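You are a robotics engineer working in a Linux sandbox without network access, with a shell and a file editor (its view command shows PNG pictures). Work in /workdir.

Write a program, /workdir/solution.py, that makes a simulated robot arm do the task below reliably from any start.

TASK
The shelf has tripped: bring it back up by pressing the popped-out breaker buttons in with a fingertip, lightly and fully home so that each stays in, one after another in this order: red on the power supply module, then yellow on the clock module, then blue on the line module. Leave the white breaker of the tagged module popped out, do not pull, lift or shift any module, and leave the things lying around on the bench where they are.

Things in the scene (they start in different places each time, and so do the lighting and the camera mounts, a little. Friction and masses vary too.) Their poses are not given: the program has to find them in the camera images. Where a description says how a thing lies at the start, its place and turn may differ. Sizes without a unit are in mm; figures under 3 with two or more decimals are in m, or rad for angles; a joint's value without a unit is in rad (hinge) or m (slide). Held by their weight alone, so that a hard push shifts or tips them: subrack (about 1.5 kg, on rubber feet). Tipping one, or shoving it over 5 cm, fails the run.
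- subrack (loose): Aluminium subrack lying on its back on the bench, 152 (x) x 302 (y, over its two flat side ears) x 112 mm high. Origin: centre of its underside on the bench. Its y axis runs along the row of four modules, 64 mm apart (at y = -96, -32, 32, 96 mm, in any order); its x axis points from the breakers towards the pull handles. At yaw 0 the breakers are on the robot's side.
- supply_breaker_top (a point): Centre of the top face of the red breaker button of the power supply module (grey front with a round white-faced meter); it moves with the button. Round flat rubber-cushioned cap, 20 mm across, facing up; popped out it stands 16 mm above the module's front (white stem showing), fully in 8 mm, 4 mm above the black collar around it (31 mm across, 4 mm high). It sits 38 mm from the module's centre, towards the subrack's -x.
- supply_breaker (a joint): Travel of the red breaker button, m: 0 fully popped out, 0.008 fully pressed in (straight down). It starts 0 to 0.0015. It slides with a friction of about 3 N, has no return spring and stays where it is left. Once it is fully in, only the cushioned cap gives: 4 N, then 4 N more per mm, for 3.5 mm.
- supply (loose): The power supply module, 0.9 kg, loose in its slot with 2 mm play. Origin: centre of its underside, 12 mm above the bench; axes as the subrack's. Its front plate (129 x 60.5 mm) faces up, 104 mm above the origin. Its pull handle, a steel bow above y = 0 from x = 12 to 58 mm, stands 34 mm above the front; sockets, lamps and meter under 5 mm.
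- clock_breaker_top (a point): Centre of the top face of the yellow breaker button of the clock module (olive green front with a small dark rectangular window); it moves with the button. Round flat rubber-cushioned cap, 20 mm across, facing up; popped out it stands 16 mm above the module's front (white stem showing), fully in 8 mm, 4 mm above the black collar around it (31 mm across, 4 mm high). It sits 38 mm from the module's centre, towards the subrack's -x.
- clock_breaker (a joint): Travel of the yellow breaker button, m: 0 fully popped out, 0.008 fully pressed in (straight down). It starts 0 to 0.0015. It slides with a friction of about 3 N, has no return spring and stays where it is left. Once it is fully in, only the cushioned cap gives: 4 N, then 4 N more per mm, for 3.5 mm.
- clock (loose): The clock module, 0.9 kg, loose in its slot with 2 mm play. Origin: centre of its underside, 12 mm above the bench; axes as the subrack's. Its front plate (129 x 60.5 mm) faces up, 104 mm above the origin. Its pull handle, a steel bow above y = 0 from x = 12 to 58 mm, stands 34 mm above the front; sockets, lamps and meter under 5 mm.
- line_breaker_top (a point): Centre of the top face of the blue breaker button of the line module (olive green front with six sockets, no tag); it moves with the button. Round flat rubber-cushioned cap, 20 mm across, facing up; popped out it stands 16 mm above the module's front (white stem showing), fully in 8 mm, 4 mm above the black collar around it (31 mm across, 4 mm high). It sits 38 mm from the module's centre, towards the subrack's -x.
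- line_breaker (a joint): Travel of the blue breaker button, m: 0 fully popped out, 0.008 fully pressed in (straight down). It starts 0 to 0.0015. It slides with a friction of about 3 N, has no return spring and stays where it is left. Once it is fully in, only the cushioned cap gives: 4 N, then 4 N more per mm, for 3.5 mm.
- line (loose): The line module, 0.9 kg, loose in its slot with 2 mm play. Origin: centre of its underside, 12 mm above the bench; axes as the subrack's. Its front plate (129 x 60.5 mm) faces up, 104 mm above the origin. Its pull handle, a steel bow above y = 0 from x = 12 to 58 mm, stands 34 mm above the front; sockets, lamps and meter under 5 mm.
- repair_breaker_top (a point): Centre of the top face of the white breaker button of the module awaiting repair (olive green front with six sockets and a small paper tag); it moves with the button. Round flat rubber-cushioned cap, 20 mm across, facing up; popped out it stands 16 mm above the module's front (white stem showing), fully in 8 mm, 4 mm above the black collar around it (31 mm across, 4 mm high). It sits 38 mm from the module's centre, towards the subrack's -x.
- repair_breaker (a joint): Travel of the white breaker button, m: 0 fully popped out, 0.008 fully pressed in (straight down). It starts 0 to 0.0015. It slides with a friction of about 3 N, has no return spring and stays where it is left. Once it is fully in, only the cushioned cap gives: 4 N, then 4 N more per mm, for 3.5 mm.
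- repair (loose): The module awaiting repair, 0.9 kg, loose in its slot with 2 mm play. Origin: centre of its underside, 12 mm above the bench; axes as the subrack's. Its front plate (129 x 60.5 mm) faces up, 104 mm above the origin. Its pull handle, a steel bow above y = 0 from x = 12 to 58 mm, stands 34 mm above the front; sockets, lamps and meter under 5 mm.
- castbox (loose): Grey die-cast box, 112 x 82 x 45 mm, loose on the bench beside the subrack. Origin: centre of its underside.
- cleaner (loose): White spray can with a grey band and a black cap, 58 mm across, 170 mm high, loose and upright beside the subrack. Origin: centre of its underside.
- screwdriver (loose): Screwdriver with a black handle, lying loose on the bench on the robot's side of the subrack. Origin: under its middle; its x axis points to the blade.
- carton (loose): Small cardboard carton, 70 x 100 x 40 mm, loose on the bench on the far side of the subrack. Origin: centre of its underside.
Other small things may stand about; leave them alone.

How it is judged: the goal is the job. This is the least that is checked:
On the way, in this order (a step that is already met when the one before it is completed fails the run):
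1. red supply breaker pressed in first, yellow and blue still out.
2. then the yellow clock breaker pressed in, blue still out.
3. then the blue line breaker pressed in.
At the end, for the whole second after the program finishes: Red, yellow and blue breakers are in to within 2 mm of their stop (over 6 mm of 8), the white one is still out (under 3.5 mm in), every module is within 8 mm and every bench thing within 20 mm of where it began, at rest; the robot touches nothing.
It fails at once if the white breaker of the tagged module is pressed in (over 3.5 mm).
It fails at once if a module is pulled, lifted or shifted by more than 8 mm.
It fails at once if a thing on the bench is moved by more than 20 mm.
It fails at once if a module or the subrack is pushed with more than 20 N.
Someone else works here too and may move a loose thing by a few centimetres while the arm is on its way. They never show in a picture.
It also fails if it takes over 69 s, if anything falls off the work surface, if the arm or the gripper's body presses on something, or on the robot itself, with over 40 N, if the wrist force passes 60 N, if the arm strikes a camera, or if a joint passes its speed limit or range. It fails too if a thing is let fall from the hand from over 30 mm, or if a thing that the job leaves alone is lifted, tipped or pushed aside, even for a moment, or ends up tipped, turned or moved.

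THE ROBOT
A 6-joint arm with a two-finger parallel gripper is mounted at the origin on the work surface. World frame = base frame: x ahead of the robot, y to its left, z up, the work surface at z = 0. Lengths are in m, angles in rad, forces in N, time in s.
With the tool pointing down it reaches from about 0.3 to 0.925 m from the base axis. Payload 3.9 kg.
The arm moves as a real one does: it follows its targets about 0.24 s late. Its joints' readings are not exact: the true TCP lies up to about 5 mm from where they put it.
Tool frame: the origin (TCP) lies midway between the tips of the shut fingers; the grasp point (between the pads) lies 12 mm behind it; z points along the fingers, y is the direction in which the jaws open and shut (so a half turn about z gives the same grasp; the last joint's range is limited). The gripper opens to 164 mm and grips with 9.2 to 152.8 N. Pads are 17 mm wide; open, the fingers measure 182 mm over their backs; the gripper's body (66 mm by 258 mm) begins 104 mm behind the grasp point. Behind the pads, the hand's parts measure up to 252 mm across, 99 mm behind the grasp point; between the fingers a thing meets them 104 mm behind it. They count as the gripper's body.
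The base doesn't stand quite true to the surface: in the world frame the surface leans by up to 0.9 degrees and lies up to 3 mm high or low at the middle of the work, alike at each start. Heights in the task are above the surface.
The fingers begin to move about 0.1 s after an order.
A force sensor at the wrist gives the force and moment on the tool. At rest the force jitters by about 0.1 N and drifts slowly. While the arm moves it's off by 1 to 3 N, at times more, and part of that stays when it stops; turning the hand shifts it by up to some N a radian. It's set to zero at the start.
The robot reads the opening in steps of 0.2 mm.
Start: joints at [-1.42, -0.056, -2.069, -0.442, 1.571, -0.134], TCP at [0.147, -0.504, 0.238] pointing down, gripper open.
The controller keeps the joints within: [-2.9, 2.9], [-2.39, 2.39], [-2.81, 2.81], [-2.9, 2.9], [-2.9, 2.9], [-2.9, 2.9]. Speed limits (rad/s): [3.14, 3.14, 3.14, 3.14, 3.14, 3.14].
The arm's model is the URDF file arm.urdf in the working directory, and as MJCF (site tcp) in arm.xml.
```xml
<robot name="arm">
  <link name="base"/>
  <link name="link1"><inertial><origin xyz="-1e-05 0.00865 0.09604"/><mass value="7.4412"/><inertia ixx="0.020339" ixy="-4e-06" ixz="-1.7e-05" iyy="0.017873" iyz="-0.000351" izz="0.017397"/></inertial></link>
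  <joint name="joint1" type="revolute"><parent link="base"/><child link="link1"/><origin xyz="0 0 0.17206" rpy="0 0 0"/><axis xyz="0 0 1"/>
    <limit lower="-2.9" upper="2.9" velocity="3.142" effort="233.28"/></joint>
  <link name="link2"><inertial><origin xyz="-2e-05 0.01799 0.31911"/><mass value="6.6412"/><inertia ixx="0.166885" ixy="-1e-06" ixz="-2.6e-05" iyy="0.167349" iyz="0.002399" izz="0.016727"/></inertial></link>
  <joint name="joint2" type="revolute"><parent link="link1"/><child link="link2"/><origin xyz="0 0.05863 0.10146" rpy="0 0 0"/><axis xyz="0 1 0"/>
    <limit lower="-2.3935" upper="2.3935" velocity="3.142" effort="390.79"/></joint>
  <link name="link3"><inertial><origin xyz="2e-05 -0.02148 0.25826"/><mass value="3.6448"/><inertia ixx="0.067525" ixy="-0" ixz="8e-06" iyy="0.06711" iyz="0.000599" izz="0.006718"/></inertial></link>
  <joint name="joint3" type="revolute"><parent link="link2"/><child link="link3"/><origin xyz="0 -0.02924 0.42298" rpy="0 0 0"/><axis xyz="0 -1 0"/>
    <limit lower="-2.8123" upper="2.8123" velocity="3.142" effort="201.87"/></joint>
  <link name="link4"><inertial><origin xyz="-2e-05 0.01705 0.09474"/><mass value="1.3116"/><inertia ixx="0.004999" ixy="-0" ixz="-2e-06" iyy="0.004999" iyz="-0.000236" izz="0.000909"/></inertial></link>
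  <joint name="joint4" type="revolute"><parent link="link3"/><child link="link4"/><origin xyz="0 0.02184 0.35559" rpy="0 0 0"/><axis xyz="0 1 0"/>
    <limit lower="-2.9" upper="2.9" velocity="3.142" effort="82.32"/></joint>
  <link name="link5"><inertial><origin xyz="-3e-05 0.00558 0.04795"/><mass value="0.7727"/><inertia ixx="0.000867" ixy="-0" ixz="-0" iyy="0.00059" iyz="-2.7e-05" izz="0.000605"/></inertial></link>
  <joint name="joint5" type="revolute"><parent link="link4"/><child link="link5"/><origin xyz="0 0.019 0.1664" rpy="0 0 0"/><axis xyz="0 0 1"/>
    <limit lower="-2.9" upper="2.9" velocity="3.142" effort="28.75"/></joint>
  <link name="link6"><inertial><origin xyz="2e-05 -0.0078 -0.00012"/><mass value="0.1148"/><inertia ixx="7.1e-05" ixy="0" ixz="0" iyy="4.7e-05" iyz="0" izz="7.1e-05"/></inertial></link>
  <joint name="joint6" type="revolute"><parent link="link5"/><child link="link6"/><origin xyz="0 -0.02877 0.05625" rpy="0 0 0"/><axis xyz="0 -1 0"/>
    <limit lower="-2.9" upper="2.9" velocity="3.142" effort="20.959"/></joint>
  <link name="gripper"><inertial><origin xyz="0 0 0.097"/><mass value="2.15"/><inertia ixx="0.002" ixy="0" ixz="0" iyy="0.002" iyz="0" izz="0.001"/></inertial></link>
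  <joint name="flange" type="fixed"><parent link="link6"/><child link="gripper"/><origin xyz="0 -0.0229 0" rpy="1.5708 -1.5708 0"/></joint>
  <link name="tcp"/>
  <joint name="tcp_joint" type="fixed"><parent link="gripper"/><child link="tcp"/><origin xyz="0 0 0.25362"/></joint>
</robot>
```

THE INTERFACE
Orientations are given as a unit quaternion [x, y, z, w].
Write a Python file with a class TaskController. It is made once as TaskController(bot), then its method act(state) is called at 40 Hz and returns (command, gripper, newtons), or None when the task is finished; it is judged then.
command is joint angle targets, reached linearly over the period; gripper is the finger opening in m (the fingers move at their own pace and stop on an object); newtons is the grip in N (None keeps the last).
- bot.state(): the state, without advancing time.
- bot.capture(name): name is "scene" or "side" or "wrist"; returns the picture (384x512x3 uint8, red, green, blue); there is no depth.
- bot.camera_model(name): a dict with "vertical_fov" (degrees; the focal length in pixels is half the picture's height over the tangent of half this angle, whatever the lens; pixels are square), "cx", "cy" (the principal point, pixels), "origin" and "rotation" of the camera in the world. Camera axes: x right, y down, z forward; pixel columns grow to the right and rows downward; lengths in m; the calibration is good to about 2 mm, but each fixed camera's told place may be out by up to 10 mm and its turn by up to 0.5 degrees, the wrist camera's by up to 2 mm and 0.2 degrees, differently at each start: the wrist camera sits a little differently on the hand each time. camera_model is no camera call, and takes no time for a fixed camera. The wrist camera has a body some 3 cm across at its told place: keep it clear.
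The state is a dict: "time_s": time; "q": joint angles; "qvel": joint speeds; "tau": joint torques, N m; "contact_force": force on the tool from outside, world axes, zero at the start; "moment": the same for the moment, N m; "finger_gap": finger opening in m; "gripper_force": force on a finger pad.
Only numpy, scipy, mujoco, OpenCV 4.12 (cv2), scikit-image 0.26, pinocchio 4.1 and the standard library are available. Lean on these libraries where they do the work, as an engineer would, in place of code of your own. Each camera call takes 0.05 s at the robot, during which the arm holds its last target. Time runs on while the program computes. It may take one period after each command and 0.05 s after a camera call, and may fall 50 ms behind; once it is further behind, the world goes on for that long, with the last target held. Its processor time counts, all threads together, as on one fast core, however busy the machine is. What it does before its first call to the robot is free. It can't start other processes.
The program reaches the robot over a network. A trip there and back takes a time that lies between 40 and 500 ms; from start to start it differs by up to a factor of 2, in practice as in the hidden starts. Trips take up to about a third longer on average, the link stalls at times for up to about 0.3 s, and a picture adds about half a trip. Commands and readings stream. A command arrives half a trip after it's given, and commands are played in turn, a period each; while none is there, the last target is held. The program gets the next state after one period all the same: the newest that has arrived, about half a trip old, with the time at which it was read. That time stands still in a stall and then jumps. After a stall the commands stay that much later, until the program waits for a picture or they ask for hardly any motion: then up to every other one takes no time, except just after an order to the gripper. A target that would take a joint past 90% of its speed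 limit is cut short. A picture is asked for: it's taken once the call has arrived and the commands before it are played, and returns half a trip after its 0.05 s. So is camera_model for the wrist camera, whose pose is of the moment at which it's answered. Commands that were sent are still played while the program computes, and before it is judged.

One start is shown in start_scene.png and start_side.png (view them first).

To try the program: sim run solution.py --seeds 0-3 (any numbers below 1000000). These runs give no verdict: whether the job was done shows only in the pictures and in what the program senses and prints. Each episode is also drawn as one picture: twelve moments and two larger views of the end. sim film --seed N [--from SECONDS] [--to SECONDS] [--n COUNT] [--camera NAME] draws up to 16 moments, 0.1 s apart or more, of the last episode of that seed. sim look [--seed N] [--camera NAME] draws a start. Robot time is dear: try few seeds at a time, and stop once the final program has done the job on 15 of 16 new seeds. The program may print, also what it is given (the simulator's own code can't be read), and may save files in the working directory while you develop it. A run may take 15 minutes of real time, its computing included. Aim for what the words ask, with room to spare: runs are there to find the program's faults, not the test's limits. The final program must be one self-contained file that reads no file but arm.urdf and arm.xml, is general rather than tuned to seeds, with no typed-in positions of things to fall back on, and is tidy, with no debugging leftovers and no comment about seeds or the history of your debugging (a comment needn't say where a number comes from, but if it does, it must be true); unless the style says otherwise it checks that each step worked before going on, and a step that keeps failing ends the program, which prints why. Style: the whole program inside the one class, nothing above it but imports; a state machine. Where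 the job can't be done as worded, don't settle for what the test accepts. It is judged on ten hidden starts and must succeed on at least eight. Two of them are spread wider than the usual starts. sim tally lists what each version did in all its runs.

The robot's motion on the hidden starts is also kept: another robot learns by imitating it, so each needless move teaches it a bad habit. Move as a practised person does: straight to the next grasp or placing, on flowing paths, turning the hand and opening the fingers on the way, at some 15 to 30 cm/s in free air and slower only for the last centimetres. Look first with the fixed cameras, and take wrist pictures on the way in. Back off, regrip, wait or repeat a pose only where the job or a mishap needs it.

```bash
cd /workdir; ls -la; cat arm.xml; sim --help; nproc
```

View /workdir/start_scene.png

View /workdir/start_side.png

```text
total 536
drwxr-xr-x  3 agent agent   4096 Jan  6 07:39 .
drwxr-xr-x 23 root  root    4096 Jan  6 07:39 ..
-rw-r--r--  1 agent agent   3058 Jan  1  1970 arm.urdf
-rw-r--r--  1 agent agent   2095 Jan  1  1970 arm.xml
drwxr-xr-x  2 agent agent   4096 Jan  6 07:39 pics
-rw-r--r--  1 agent agent 272923 Jan  1  1970 start_scene.png
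-rw-r--r--  1 agent agent 253855 Jan  1  1970 start_side.png
<mujoco model="arm">
  <compiler angle="radian" eulerseq="XYZ"/>
  <worldbody>
    <body name="link1" pos="0 0 0.17206" euler="0 0 0">
      <joint name="joint1" axis="0 0 1" range="-2.9 2.9" armature="1.52"/>
      <inertial pos="-1e-05 0.00865 0.09604" mass="7.4412" fullinertia="0.020339 0.017873 0.017397 -4e-06 -1.7e-05 -0.000351"/>
      <body name="link2" pos="0 0.05863 0.10146" euler="0 0 0">
        <joint name="joint2" axis="0 1 0" range="-2.3935 2.3935" armature="2.82"/>
        <inertial pos="-2e-05 0.01799 0.31911" mass="6.6412" fullinertia="0.166885 0.167349 0.016727 -1e-06 -2.6e-05 0.002399"/>
        <body name="link3" pos="0 -0.02924 0.42298" euler="0 0 0">
          <joint name="joint3" axis="0 -1 0" range="-2.8123 2.8123" armature="0.999"/>
          <inertial pos="2e-05 -0.02148 0.25826" mass="3.6448" fullinertia="0.067525 0.06711 0.006718 -0 8e-06 0.000599"/>
          <body name="link4" pos="0 0.02184 0.35559" euler="0 0 0">
            <joint name="joint4" axis="0 1 0" range="-2.9 2.9" armature="0.495"/>
            <inertial pos="-2e-05 0.01705 0.09474" mass="1.3116" fullinertia="0.004999 0.004999 0.000909 -0 -2e-06 -0.000236"/>
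            <body name="link5" pos="0 0.019 0.1664" euler="0 0 0">
              <joint name="joint5" axis="0 0 1" range="-2.9 2.9" armature="0.155"/>
              <inertial pos="-3e-05 0.00558 0.04795" mass="0.7727" fullinertia="0.000867 0.00059 0.000605 -0 -0 -2.7e-05"/>
              <body name="link6" pos="0 -0.02877 0.05625" euler="0 0 0">
                <joint name="joint6" axis="0 -1 0" range="-2.9 2.9" armature="0.115"/>
                <inertial pos="2e-05 -0.0078 -0.00012" mass="0.1148" fullinertia="7.1e-05 4.7e-05 7.1e-05 0 0 0"/>
                <body name="gripper" pos="0 -0.0229 0" euler="1.5708 -1.5708 0">
                  <inertial pos="0 0 0.097" mass="2.15" diaginertia="0.002 0.002 0.001"/>
                  <site name="tcp" pos="0 0 0.25362"/>
                </body>
              </body>
            </body>
          </body>
        </body>
      </body>
    </body>
  </worldbody>
</mujoco>usage: sim [-h] {run,look,film,tally} ...

positional arguments:
  {run,look,film,tally}

options:
  -h, --help            show this help message and exit
4
```

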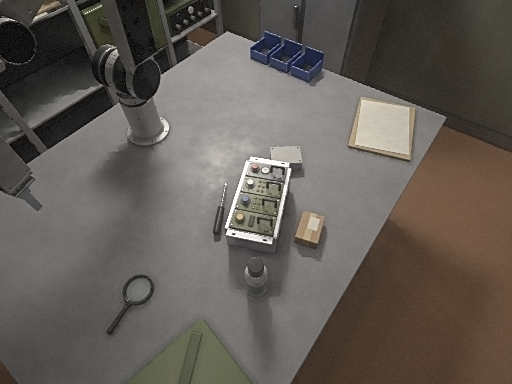

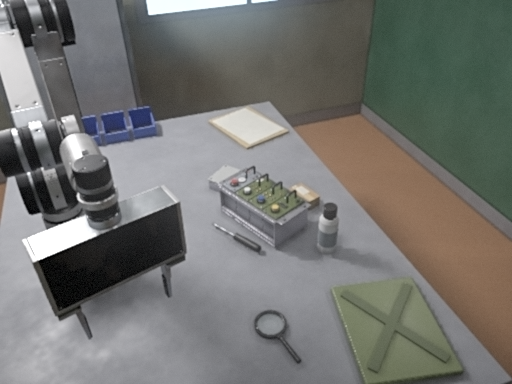

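```bash
cd /workdir; for c in run look film tally; do sim $c --help; done; ls pics; sim look --seed 1; sim look --seed 1 --camera wrist; ls pics; python -c "import matplotlib; print('mpl')"
```

```text
usage: sim run [-h] [--seeds SEEDS] [--film] program

positional arguments:
  program

options:
  -h, --help     show this help message and exit
  --seeds SEEDS
  --film
usage: sim look [-h] [--seed SEED] [--camera CAMERA]

options:
  -h, --help       show this help message and exit
  --seed SEED
  --camera CAMERA
usage: sim film [-h] [--seed SEED] [--from START] [--to STOP] [--n N]
                [--camera CAMERA]

options:
  -h, --help       show this help message and exit
  --seed SEED
  --from START
  --to STOP
  --n N
  --camera CAMERA
usage: sim tally [-h] [program]

positional arguments:
  program

options:
  -h, --help  show this help message and exit
picture: /workdir/pics/look_1.png
picture: /workdir/pics/look_2.png
look_1.png
look_2.png
Traceback (most recent call last):
  File "<string>", line 1, in <module>
    import matplotlib; print('mpl')
    ^^^^^^^^^^^^^^^^^
ModuleNotFoundError: No module named 'matplotlib'
```

View /workdir/pics/look_1.png

View /workdir/pics/look_2.png

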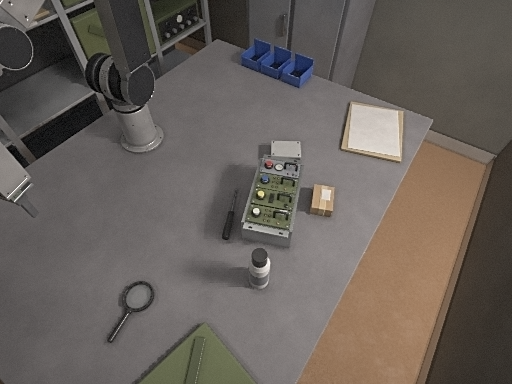

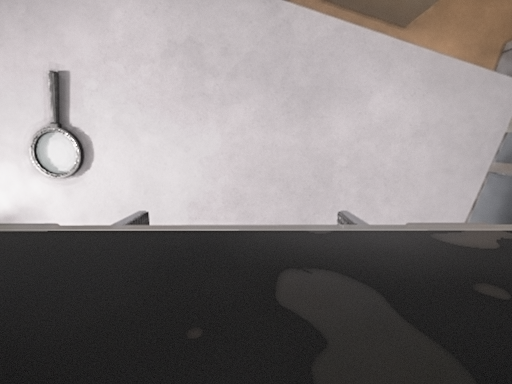

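```bash
cd /workdir; mkdir -p data; cat > probe.py <<'E'
import numpy as np, pickle, time, os
class TaskController:
    def __init__(s, bot):
        s.bot=bot
    def act(s, st):
        b=s.bot; d={'st':st}
        for n in ('scene','side','wrist'):
            t=b.state()['time_s']
            d[n]=b.capture(n); t1=b.state()['time_s']; d[n+'_m']=b.camera_model(n)
            print(n,t,t1,b.state()['time_s'],d[n+'_m'])
        print(st)
        pickle.dump(d,open('data/p_%d.pkl'%(time.time()*1000),'wb'))
        return None
E
sim run probe.py --seeds 0-3; ls data pics
```

```text
seed 0: ran (2.87 s)
  peaks (forces smoothed over 0.04 s; joint_speed as a share of its limit): {'wrist_N': 0.08, 'joint_speed': 0.0}
  printed:
    scene 0.0 0.3083 0.3083 {'vertical_fov': 62.93119784465598, 'cx': 254.64876647493193, 'cy': 191.6082482215128, 'origin': array([ 0.9096807 , -0.50484621,  0.9331596 ]), 'rotation': array([ 0.90874282,  0.29082987, -0.09122832, -0.28509974])}
    side 0.3083 0.75 0.75 {'vertical_fov': 46.17091900534894, 'cx': 255.12521869091327, 'cy': 188.04116887255665, 'origin': array([ 0.23657946, -1.16941548,  0.97949837]), 'rotation': array([ 0.88408079, -0.13406413,  0.06664411, -0.44270366])}
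    wrist 0.75 1.1667 1.45 {'vertical_fov': 69.90322404265298, 'cx': 256.04587183519567, 'cy': 195.0184514781495, 'origin': array([ 0.15564916, -0.5678287 ,  0.47170113]), 'rotation': array([-0.14069923,  0.98554869,  0.09338741, -0.01327774])}
    {'time_s': 0.0, 'q': array([-1.42020181, -0.05623236, -2.06954303, -0.44137591,  1.57080111,
           -0.13420311]), 'qvel': array([ 7.05768213e-04, -8.78206731e-04, -1.36877344e-03, -7.50542404e-04,
           -8.39169743e-04,  1.32963969e-05]), 'tau': array([ 4.30001623e-02, -3.12256081e+01,  2.96716842e+01, -7.83584251e+00,
           -8.49770642e-03,  2.15739692e-03]), 'contact_force': array([0., 0., 0.]), 'moment': array([-3.71193880e-05, -5.22281648e-04,  3.15933600e-04]), 'gripper_force': 0.0, 'finger_gap': 0.164079}
seed 1: ran (2.89 s)
  peaks (forces smoothed over 0.04 s; joint_speed as a share of its limit): {'wrist_N': 0.08, 'joint_speed': 0.0}
  printed:
    scene 0.0 0.3083 0.3083 {'vertical_fov': 62.93119784465598, 'cx': 254.64876647493193, 'cy': 191.6082482215128, 'origin': array([ 0.91405378, -0.52492092,  0.89085688]), 'rotation': array([ 0.90516448,  0.28214066, -0.09098826, -0.30462279])}
    side 0.3083 0.7417 0.7417 {'vertical_fov': 46.17091900534894, 'cx': 255.12521869091327, 'cy': 188.04116887255665, 'origin': array([ 0.23631102, -1.15556266,  0.99445454]), 'rotation': array([ 0.88410578, -0.15089705,  0.05901115, -0.43829755])}
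    wrist 0.7417 1.2 1.4583 {'vertical_fov': 69.90322404265298, 'cx': 256.04587183519567, 'cy': 195.0184514781495, 'origin': array([ 0.15564897, -0.56782874,  0.47170168]), 'rotation': array([-0.14069946,  0.98554867,  0.0933873 , -0.01327763])}
    {'time_s': 0.0, 'q': array([-1.42020032, -0.056231  , -2.0695451 , -0.44137739,  1.57080153,
           -0.13419919]), 'qvel': array([-6.28357831e-05, -3.36394517e-04, -1.20484346e-03, -3.34218943e-04,
            1.29961526e-03,  9.83098133e-04]), 'tau': array([ 4.41946629e-02, -3.12328312e+01,  2.96744104e+01, -7.83502448e+00,
           -2.41079717e-03,  5.08359672e-03]), 'contact_force': array([0., 0., 0.]), 'moment': array([0.00605354, 0.00403546, 0.00228104]), 'gripper_force': 0.0, 'finger_gap': 0.164079}
seed 2: ran (3.24 s)
  peaks (forces smoothed over 0.04 s; joint_speed as a share of its limit): {'wrist_N': 0.08, 'joint_speed': 0.0}
  printed:
    scene 0.0 0.3667 0.3667 {'vertical_fov': 62.93119784465598, 'cx': 254.64876647493193, 'cy': 191.6082482215128, 'origin': array([ 0.92764225, -0.49539283,  0.9149368 ]), 'rotation': array([ 0.90878395,  0.29320573, -0.09695068, -0.28061128])}
    side 0.3667 0.9083 0.9083 {'vertical_fov': 46.17091900534894, 'cx': 255.12521869091327, 'cy': 188.04116887255665, 'origin': array([ 0.23377131, -1.14925803,  1.01695352]), 'rotation': array([ 0.88855661, -0.13979601,  0.07230869, -0.43092422])}
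    wrist 0.9083 1.4417 1.7833 {'vertical_fov': 69.90322404265298, 'cx': 256.04587183519567, 'cy': 195.0184514781495, 'origin': array([ 0.155645  , -0.56782892,  0.47170377]), 'rotation': array([-0.14069924,  0.9855487 ,  0.09338733, -0.01327768])}
    {'time_s': 0.0, 'q': array([-1.42019833, -0.05623095, -2.06954415, -0.44137605,  1.57079991,
           -0.134198  ]), 'qvel': array([-0.00020144, -0.00103034,  0.00045107,  0.00011306,  0.00076106,
           -0.00080397]), 'tau': array([ 4.30199504e-02, -3.12376867e+01,  2.96714689e+01, -7.83595232e+00,
           -7.99788952e-03, -4.01377236e-03]), 'contact_force': array([0., 0., 0.]), 'moment': array([-9.29287269e-05,  8.79447293e-04,  6.63185445e-04]), 'gripper_force': 0.0, 'finger_gap': 0.164079}
seed 3: ran (2.84 s)
  peaks (forces smoothed over 0.04 s; joint_speed as a share of its limit): {'wrist_N': 0.08, 'joint_speed': 0.0}
  printed:
    scene 0.0 0.2917 0.2917 {'vertical_fov': 62.93119784465598, 'cx': 254.64876647493193, 'cy': 191.6082482215128, 'origin': array([ 0.92817309, -0.50993638,  0.91644064]), 'rotation': array([ 0.90758325,  0.29498978, -0.09419339, -0.28355121])}
    side 0.2917 0.7167 0.7167 {'vertical_fov': 46.17091900534894, 'cx': 255.12521869091327, 'cy': 188.04116887255665, 'origin': array([ 0.21604613, -1.14173746,  0.98226578]), 'rotation': array([ 0.88545275, -0.13896071,  0.07270589, -0.4374668 ])}
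    wrist 0.7167 1.1583 1.4167 {'vertical_fov': 69.90322404265298, 'cx': 256.04587183519567, 'cy': 195.0184514781495, 'origin': array([ 0.15564789, -0.56782869,  0.47170135]), 'rotation': array([-0.14069934,  0.98554869,  0.09338724, -0.01327755])}
    {'time_s': 0.0, 'q': array([-1.42019976, -0.05623121, -2.06954563, -0.44137622,  1.57080352,
           -0.13419997]), 'qvel': array([-3.84480649e-04,  2.30095311e-05, -1.34088192e-04,  3.34306656e-04,
           -1.31980733e-04, -5.42958274e-04]), 'tau': array([ 3.84096642e-02, -3.12458443e+01,  2.96702280e+01, -7.82977252e+00,
           -5.39856909e-03, -8.35863443e-04]), 'contact_force': array([0., 0., 0.]), 'moment': array([-0.00476562,  0.00074643,  0.00363295]), 'gripper_force': 0.0, 'finger_gap': 0.164079}
4 run
data:
p_1799221249511.pkl
p_1799221249985.pkl
p_1799221250171.pkl
p_1799221250403.pkl

pics:
look_1.png
look_2.png
```

```bash
cd /workdir; cat > v.py <<'E'
import pickle,glob,cv2,numpy as np,mujoco
from scipy.spatial.transform import Rotation as R
np.set_printoptions(precision=5,suppress=True)
m=mujoco.MjModel.from_xml_path('arm.xml');D=mujoco.MjData(m)
rows=[[],[]]
for f in sorted(glob.glob('data/p_*')):
    d=pickle.load(open(f,'rb'))
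    D.qpos[:]=d['st']['q'];mujoco.mj_kinematics(m,D);Rt=D.site_xmat[0].reshape(3,3);p=D.site_xpos[0]
    w=d['wrist_m'];print(p,Rt.T@(w['origin']-p));print(Rt.T@R.from_quat(w['rotation']).as_matrix())
    for r,(n,c) in zip(rows,(('scene',(265,200)),('side',(265,205)))):
        r.append(cv2.resize(d[n][c[1]-80:c[1]+80,c[0]-70:c[0]+70,::-1],None,fx=3.5,fy=3.5,interpolation=cv2.INTER_CUBIC))
print(Rt)
cv2.imwrite('o.png',np.vstack([np.hstack(r) for r in rows]))
E
python v.py
```

View /workdir/o.png

```text
[ 0.14743 -0.50345  0.23802] [ 0.06383  0.01016 -0.23376]
[[-0.00119 -0.98242 -0.1867 ]
 [ 1.      -0.00118 -0.00017]
 [-0.00005 -0.1867   0.98242]]
[ 0.14743 -0.50345  0.23802] [ 0.06383  0.01017 -0.23376]
[[-0.00119 -0.98242 -0.1867 ]
 [ 1.      -0.00118 -0.00017]
 [-0.00005 -0.1867   0.98242]]
[ 0.14743 -0.50345  0.23802] [ 0.06383  0.01016 -0.23375]
[[-0.0012  -0.98242 -0.1867 ]
 [ 1.      -0.00118 -0.00017]
 [-0.00005 -0.1867   0.98242]]
[ 0.14743 -0.50345  0.23802] [ 0.06383  0.01017 -0.23376]
[[-0.00119 -0.98242 -0.1867 ]
 [ 1.      -0.00118 -0.00017]
 [-0.00005 -0.1867   0.98242]]
[[ 0.28096 -0.95972 -0.00016]
 [-0.95972 -0.28096  0.00113]
 [-0.00113 -0.00016 -1.     ]]
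```

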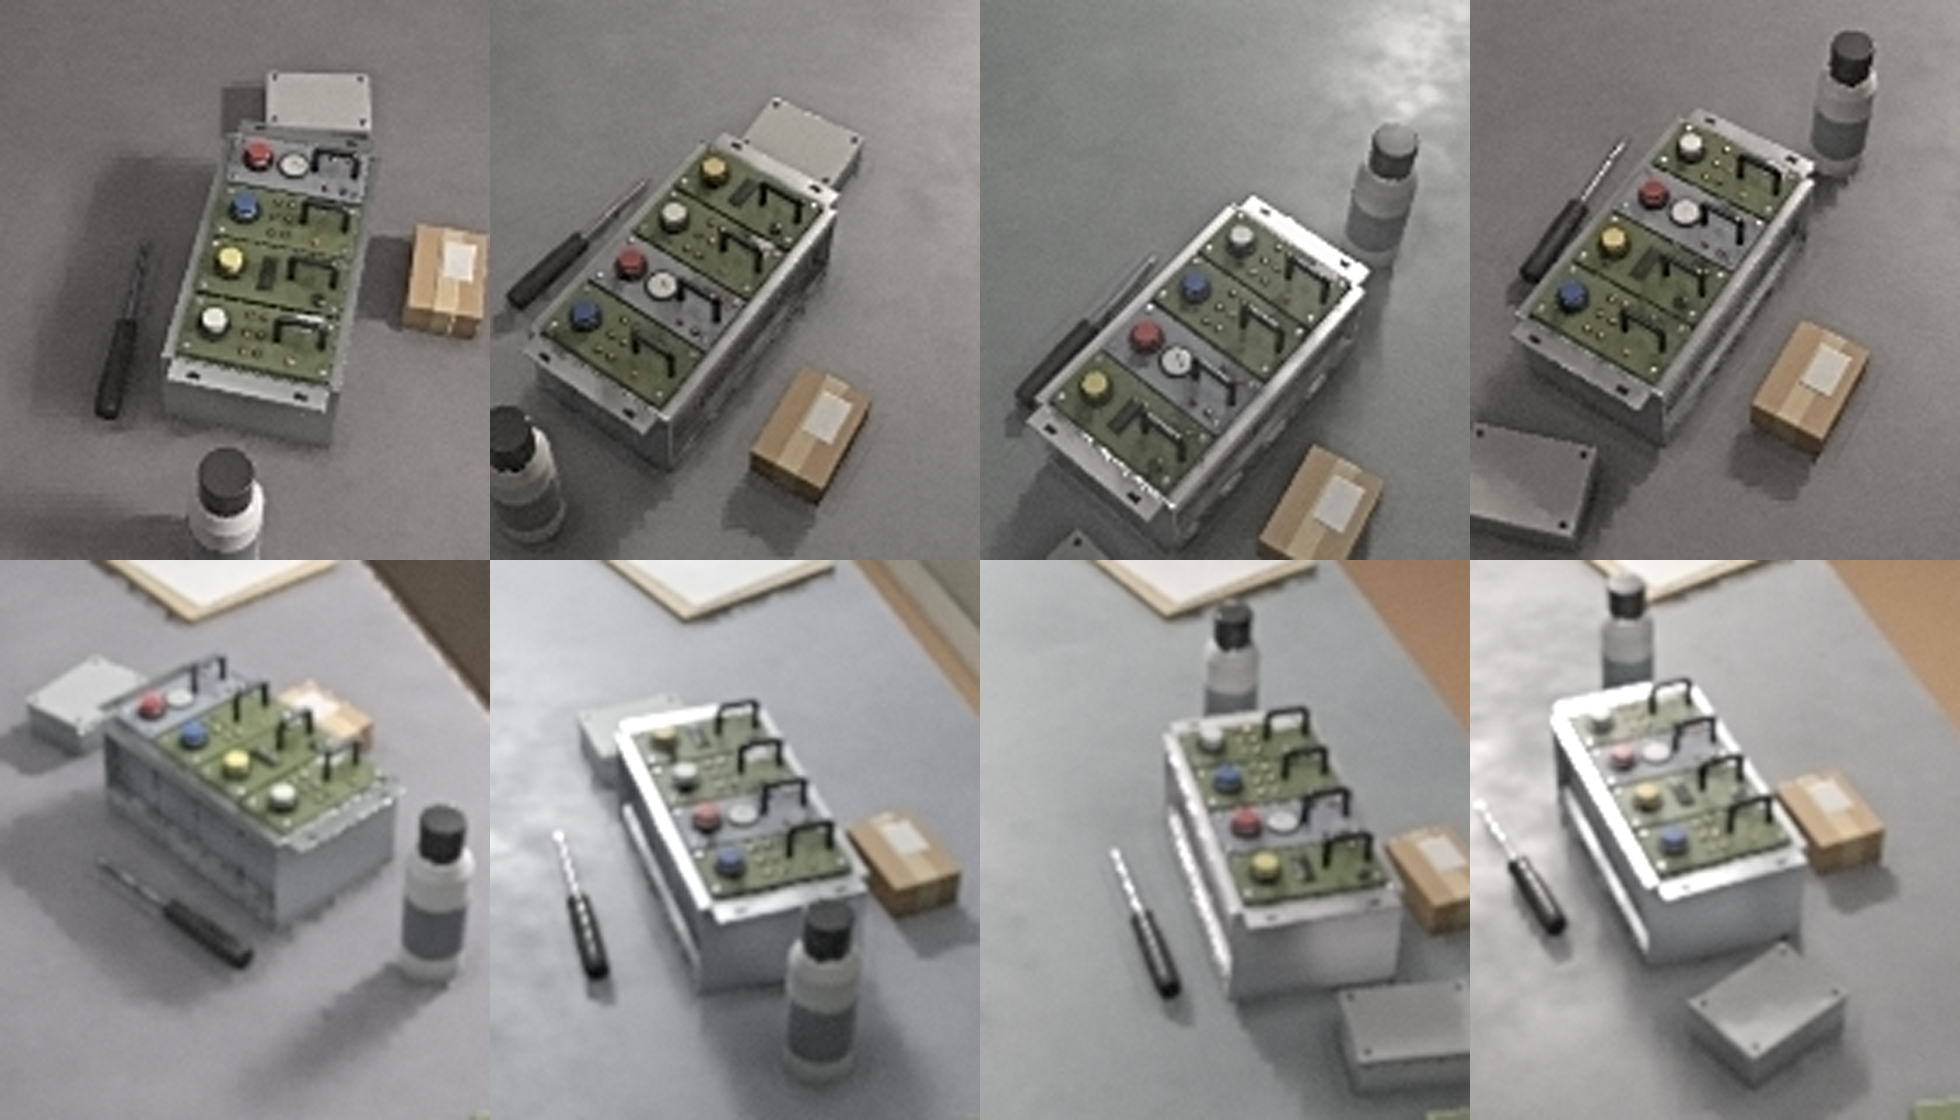

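```bash
cd /workdir; cat > solution.py <<'E'
import itertools

import cv2
import mujoco
import numpy as np
from scipy.spatial.transform import Rotation


class TaskController:
    """Presses the red, yellow and blue breakers home with the tips of the shut fingers."""

    PERIOD = 0.025
    ORDER = ("red", "yellow", "blue")

    PITCH = 0.064
    CAP_RADIUS = 0.010
    CAP_HEIGHT = 0.1315
    TRAVEL = 0.008

    CAMERA_OFFSET = np.array([0.0638, 0.0102, -0.2338])
    CAMERA_TURN = Rotation.from_matrix([[-0.0012, -0.9824, -0.1867],
                                        [1.0, -0.0012, -0.0002],
                                        [0.0, -0.1867, 0.9824]]).as_matrix()

    def __init__(self, bot):
        self.bot = bot
        self.model = mujoco.MjModel.from_xml_path("arm.xml")
        self.data = mujoco.MjData(self.model)

    def forward(self, q):
        self.data.qpos[:] = q
        mujoco.mj_kinematics(self.model, self.data)
        return self.data.site_xpos[0].copy(), self.data.site_xmat[0].reshape(3, 3).copy()

    def inverse(self, pose, q):
        c, s = np.cos(pose[3]), np.sin(pose[3])
        wanted = np.array([[c, s, 0.0], [s, -c, 0.0], [0.0, 0.0, -1.0]])
        jacobian = np.zeros((6, 6))
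        for _ in range(3):
            position, turn = self.forward(q)
            mujoco.mj_comPos(self.model, self.data)
            mujoco.mj_jacSite(self.model, self.data, jacobian[:3], jacobian[3:], 0)
            error = np.r_[pose[:3] - position, Rotation.from_matrix(wanted @ turn.T).as_rotvec()]
            q = q + np.linalg.solve(jacobian.T @ jacobian + 1e-5 * np.eye(6), jacobian.T @ error)
        return q

    @staticmethod
    def lens(model):
        focal = 192 / np.tan(np.radians(model["vertical_fov"]) / 2)
        return np.array([[focal, 0, model["cx"]], [0, focal, model["cy"]], [0, 0, 1]])

    def find_caps(self, picture, lens, origin, turn, height, corner, size, step):
        plane = np.array([[step, 0, corner[0] - origin[0]], [0, step, corner[1] - origin[1]], [0, 0, height - origin[2]]])
        plan = cv2.warpPerspective(picture, lens @ turn.T @ plane, tuple(int(s / step) for s in size),
                                   flags=cv2.INTER_LINEAR | cv2.WARP_INVERSE_MAP, borderMode=cv2.BORDER_REPLICATE)
        lab = cv2.cvtColor(plan, cv2.COLOR_RGB2Lab).astype(np.float32)
        reach = int(0.018 / step)
        radius = np.hypot(*np.mgrid[-reach:reach + 1, -reach:reach + 1]) * step
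        disc, ring = radius < 0.009, (radius > 0.0115) & (radius < 0.017)
        light, a, b = cv2.split(cv2.filter2D(lab, -1, disc / disc.sum() - ring / ring.sum()))
        scores = (np.minimum(a, 3 * (a - 0.6 * b)), np.minimum(np.minimum(b, 3 * (b - a)), light), -b)
        peaks, strengths = [], []
        for score in scores:
            rows, columns = np.nonzero((score == cv2.dilate(score, np.ones((reach, reach)))) & (score > 4))
            best = np.argsort(-score[rows, columns])[:8]
            peaks.append((columns[best] + 1j * rows[best]) * step + complex(*corner))
            strengths.append(score[rows[best], columns[best]])
        self.dbg = plan, scores, peaks, strengths
        if min(map(len, peaks)) == 0:
            return None
        points = np.array(list(itertools.product(*peaks)))
        strength = np.log(np.array(list(itertools.product(*strengths)))).sum(1)
        found, best = None, -np.inf
        for slots in itertools.permutations(range(4), 3):
            spread = np.array(slots) - np.mean(slots)
            pitch = points @ spread / (spread @ spread)
            misfit = np.abs(points - points.mean(1, keepdims=True) - np.outer(pitch, spread)).max(1)
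            fits = (misfit < 0.006) & (np.abs(np.abs(pitch) / self.PITCH - 1) < 0.1)
            merit = np.where(fits, strength - misfit / 0.006, -np.inf)
            i = merit.argmax()
            if merit[i] > best:
                best, found = merit[i], (points[i], pitch[i], slots, misfit[i])
        return found
E
for s in $(seq 10 39); do f=$(sim look --seed $s | cut -d' ' -f2); cp $f data/scene_$s.png; done
cat > t.py <<'E'
import pickle,glob,cv2,numpy as np,time
from scipy.spatial.transform import Rotation as R
from solution import *
np.set_printoptions(precision=3,suppress=True,linewidth=200)
T=TaskController(None)
ds=[pickle.load(open(f,'rb')) for f in sorted(glob.glob('data/p_*'))]
L=[(d['scene'],d['scene_m']) for d in ds]+[(cv2.imread(f)[...,::-1].copy(),ds[3]['scene_m']) for f in sorted(glob.glob('data/scene_*'))]
out=[]
for im,m in L:
    t=time.time()
    r=T.find_caps(im,T.lens(m),m['origin'],R.from_quat(m['rotation']).as_matrix(),.1315,(.25,-.5),(.7,1.),.0025)
    t=time.time()-t
    plan,sc,pk,st=T.dbg
    plan=plan[...,::-1].copy()
    if r:
        print(r[0].mean().round(3),round(abs(r[1]),4),round(np.angle(r[1]/1j),2),r[2],round(r[3],4),[(int(s[np.argmin(abs(p-x))]),int(np.argmin(abs(p-x))),int(s[1]) if len(s)>1 else 0) for p,s,x in zip(pk,st,r[0])],round(t,3))
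        for x,c in zip(r[0],((0,0,255),(0,255,255),(255,0,0))): cv2.circle(plan,(round((x.real-.25)/.0025),round((x.imag+.5)/.0025)),8,c,1)
    else: print(None,st)
    out.append(plan[60:320,30:250])
out+=[out[0]*0]*(36-len(out))
cv2.imwrite('o.png',np.vstack([np.hstack(out[i:i+9]) for i in range(0,36,9)]))
E
python t.py
```

View /workdir/o.png

```text
(0.588+0.015j) 0.0629 -2.78 (0, 2, 1) 0.003 [(14, 0, 4), (10, 0, 5), (17, 0, 5)] 0.121
(0.559-0.091j) 0.065 0.04 (1, 3, 0) 0.0 [(12, 0, 4), (7, 0, 5), (14, 0, 4)] 0.022
(0.602-0.139j) 0.0639 -0.08 (1, 0, 2) 0.0008 [(12, 0, 0), (9, 0, 4), (12, 0, 4)] 0.019
(0.547-0.086j) 0.0639 -3.06 (0, 1, 2) 0.0019 [(11, 0, 5), (8, 0, 5), (15, 0, 4)] 0.021
(0.535-0.032j) 0.0638 -0.41 (1, 3, 0) 0.0012 [(9, 0, 0), (8, 0, 4), (12, 0, 0)] 0.021
(0.518+0.082j) 0.0635 -0.56 (0, 1, 2) 0.0026 [(9, 0, 0), (7, 0, 4), (13, 0, 5)] 0.019
(0.562+0.103j) 0.0624 -0.16 (0, 3, 2) 0.0017 [(10, 0, 0), (7, 0, 4), (11, 0, 5)] 0.02
(0.55+0.022j) 0.0614 3.08 (0, 2, 1) 0.0035 [(12, 0, 0), (8, 0, 5), (13, 0, 4)] 0.019
(0.542-0.149j) 0.0621 -0.2 (1, 0, 3) 0.0017 [(12, 0, 0), (9, 0, 4), (12, 0, 4)] 0.017
(0.544+0.128j) 0.059 -3.0 (0, 3, 2) 0.0008 [(10, 0, 4), (8, 0, 5), (15, 0, 5)] 0.019
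(0.432+0.065j) 0.0628 0.35 (0, 3, 2) 0.0022 [(11, 0, 0), (6, 0, 4), (12, 0, 4)] 0.019
(0.56-0.026j) 0.0625 0.02 (0, 2, 1) 0.003 [(11, 0, 0), (7, 0, 4), (11, 0, 4)] 0.018
(0.506+0.019j) 0.0647 -0.53 (1, 3, 0) 0.0005 [(11, 0, 4), (8, 0, 5), (14, 0, 5)] 0.019
(0.536+0.073j) 0.0613 2.55 (0, 3, 2) 0.0008 [(9, 0, 0), (8, 0, 4), (12, 0, 4)] 0.019
(0.484-0.092j) 0.0621 -0.44 (1, 0, 2) 0.0012 [(11, 0, 4), (9, 0, 5), (14, 0, 5)] 0.021
(0.5+0.021j) 0.0607 -0.57 (1, 0, 2) 0.0008 [(10, 0, 0), (7, 0, 4), (10, 0, 4)] 0.018
(0.522-0.151j) 0.0638 -3.03 (0, 3, 2) 0.0012 [(7, 0, 4), (10, 0, 5), (14, 0, 4)] 0.018
(0.493+0.003j) 0.0632 2.71 (1, 0, 2) 0.0008 [(9, 0, 0), (7, 0, 5), (13, 0, 4)] 0.02
(0.586-0.057j) 0.0636 2.94 (1, 0, 3) 0.0016 [(11, 0, 5), (9, 0, 6), (15, 0, 4)] 0.02
(0.596-0.174j) 0.0631 2.74 (0, 2, 3) 0.0029 [(14, 0, 4), (10, 0, 5), (14, 0, 4)] 0.018
(0.588-0.073j) 0.0618 0.19 (0, 1, 3) 0.0024 [(15, 0, 0), (9, 0, 4), (13, 0, 4)] 0.025
(0.592-0.125j) 0.0639 2.61 (1, 0, 2) 0.0 [(14, 0, 5), (10, 0, 6), (17, 0, 4)] 0.021
(0.531+0.046j) 0.062 -3.05 (1, 3, 0) 0.0015 [(8, 0, 0), (7, 0, 0), (7, 0, 0)] 0.019
(0.496+0.001j) 0.0609 2.68 (0, 3, 2) 0.0042 [(11, 0, 0), (8, 0, 4), (13, 0, 4)] 0.019
(0.501+0.008j) 0.0605 -2.62 (0, 1, 2) 0.0037 [(12, 0, 5), (9, 0, 5), (16, 0, 5)] 0.02
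(0.565-0.015j) 0.0625 2.79 (0, 1, 2) 0.0035 [(10, 0, 0), (8, 0, 5), (14, 0, 4)] 0.018
(0.44+0.104j) 0.0628 -3.01 (0, 2, 3) 0.0031 [(8, 0, 0), (7, 0, 4), (12, 0, 4)] 0.021
(0.438+0.038j) 0.0631 3.11 (0, 2, 3) 0.0051 [(6, 0, 0), (7, 0, 4), (11, 0, 0)] 0.019
(0.556-0.008j) 0.0646 0.19 (1, 3, 0) 0.0005 [(9, 0, 0), (6, 0, 4), (12, 0, 4)] 0.02
(0.527+0.028j) 0.06 0.16 (1, 0, 3) 0.0029 [(11, 0, 0), (9, 0, 4), (12, 0, 0)] 0.022
(0.57-0.112j) 0.0622 2.88 (0, 2, 1) 0.0025 [(13, 0, 4), (11, 0, 5), (16, 0, 5)] 0.023
(0.635-0.123j) 0.0622 -0.26 (0, 2, 1) 0.003 [(13, 0, 0), (8, 0, 5), (13, 0, 4)] 0.021
(0.619-0.1j) 0.0644 2.83 (0, 1, 2) 0.003 [(13, 0, 5), (10, 0, 5), (17, 0, 5)] 0.021
(0.474+0.094j) 0.0601 -2.85 (0, 1, 2) 0.0037 [(8, 0, 0), (7, 0, 0), (11, 0, 4)] 0.022
```

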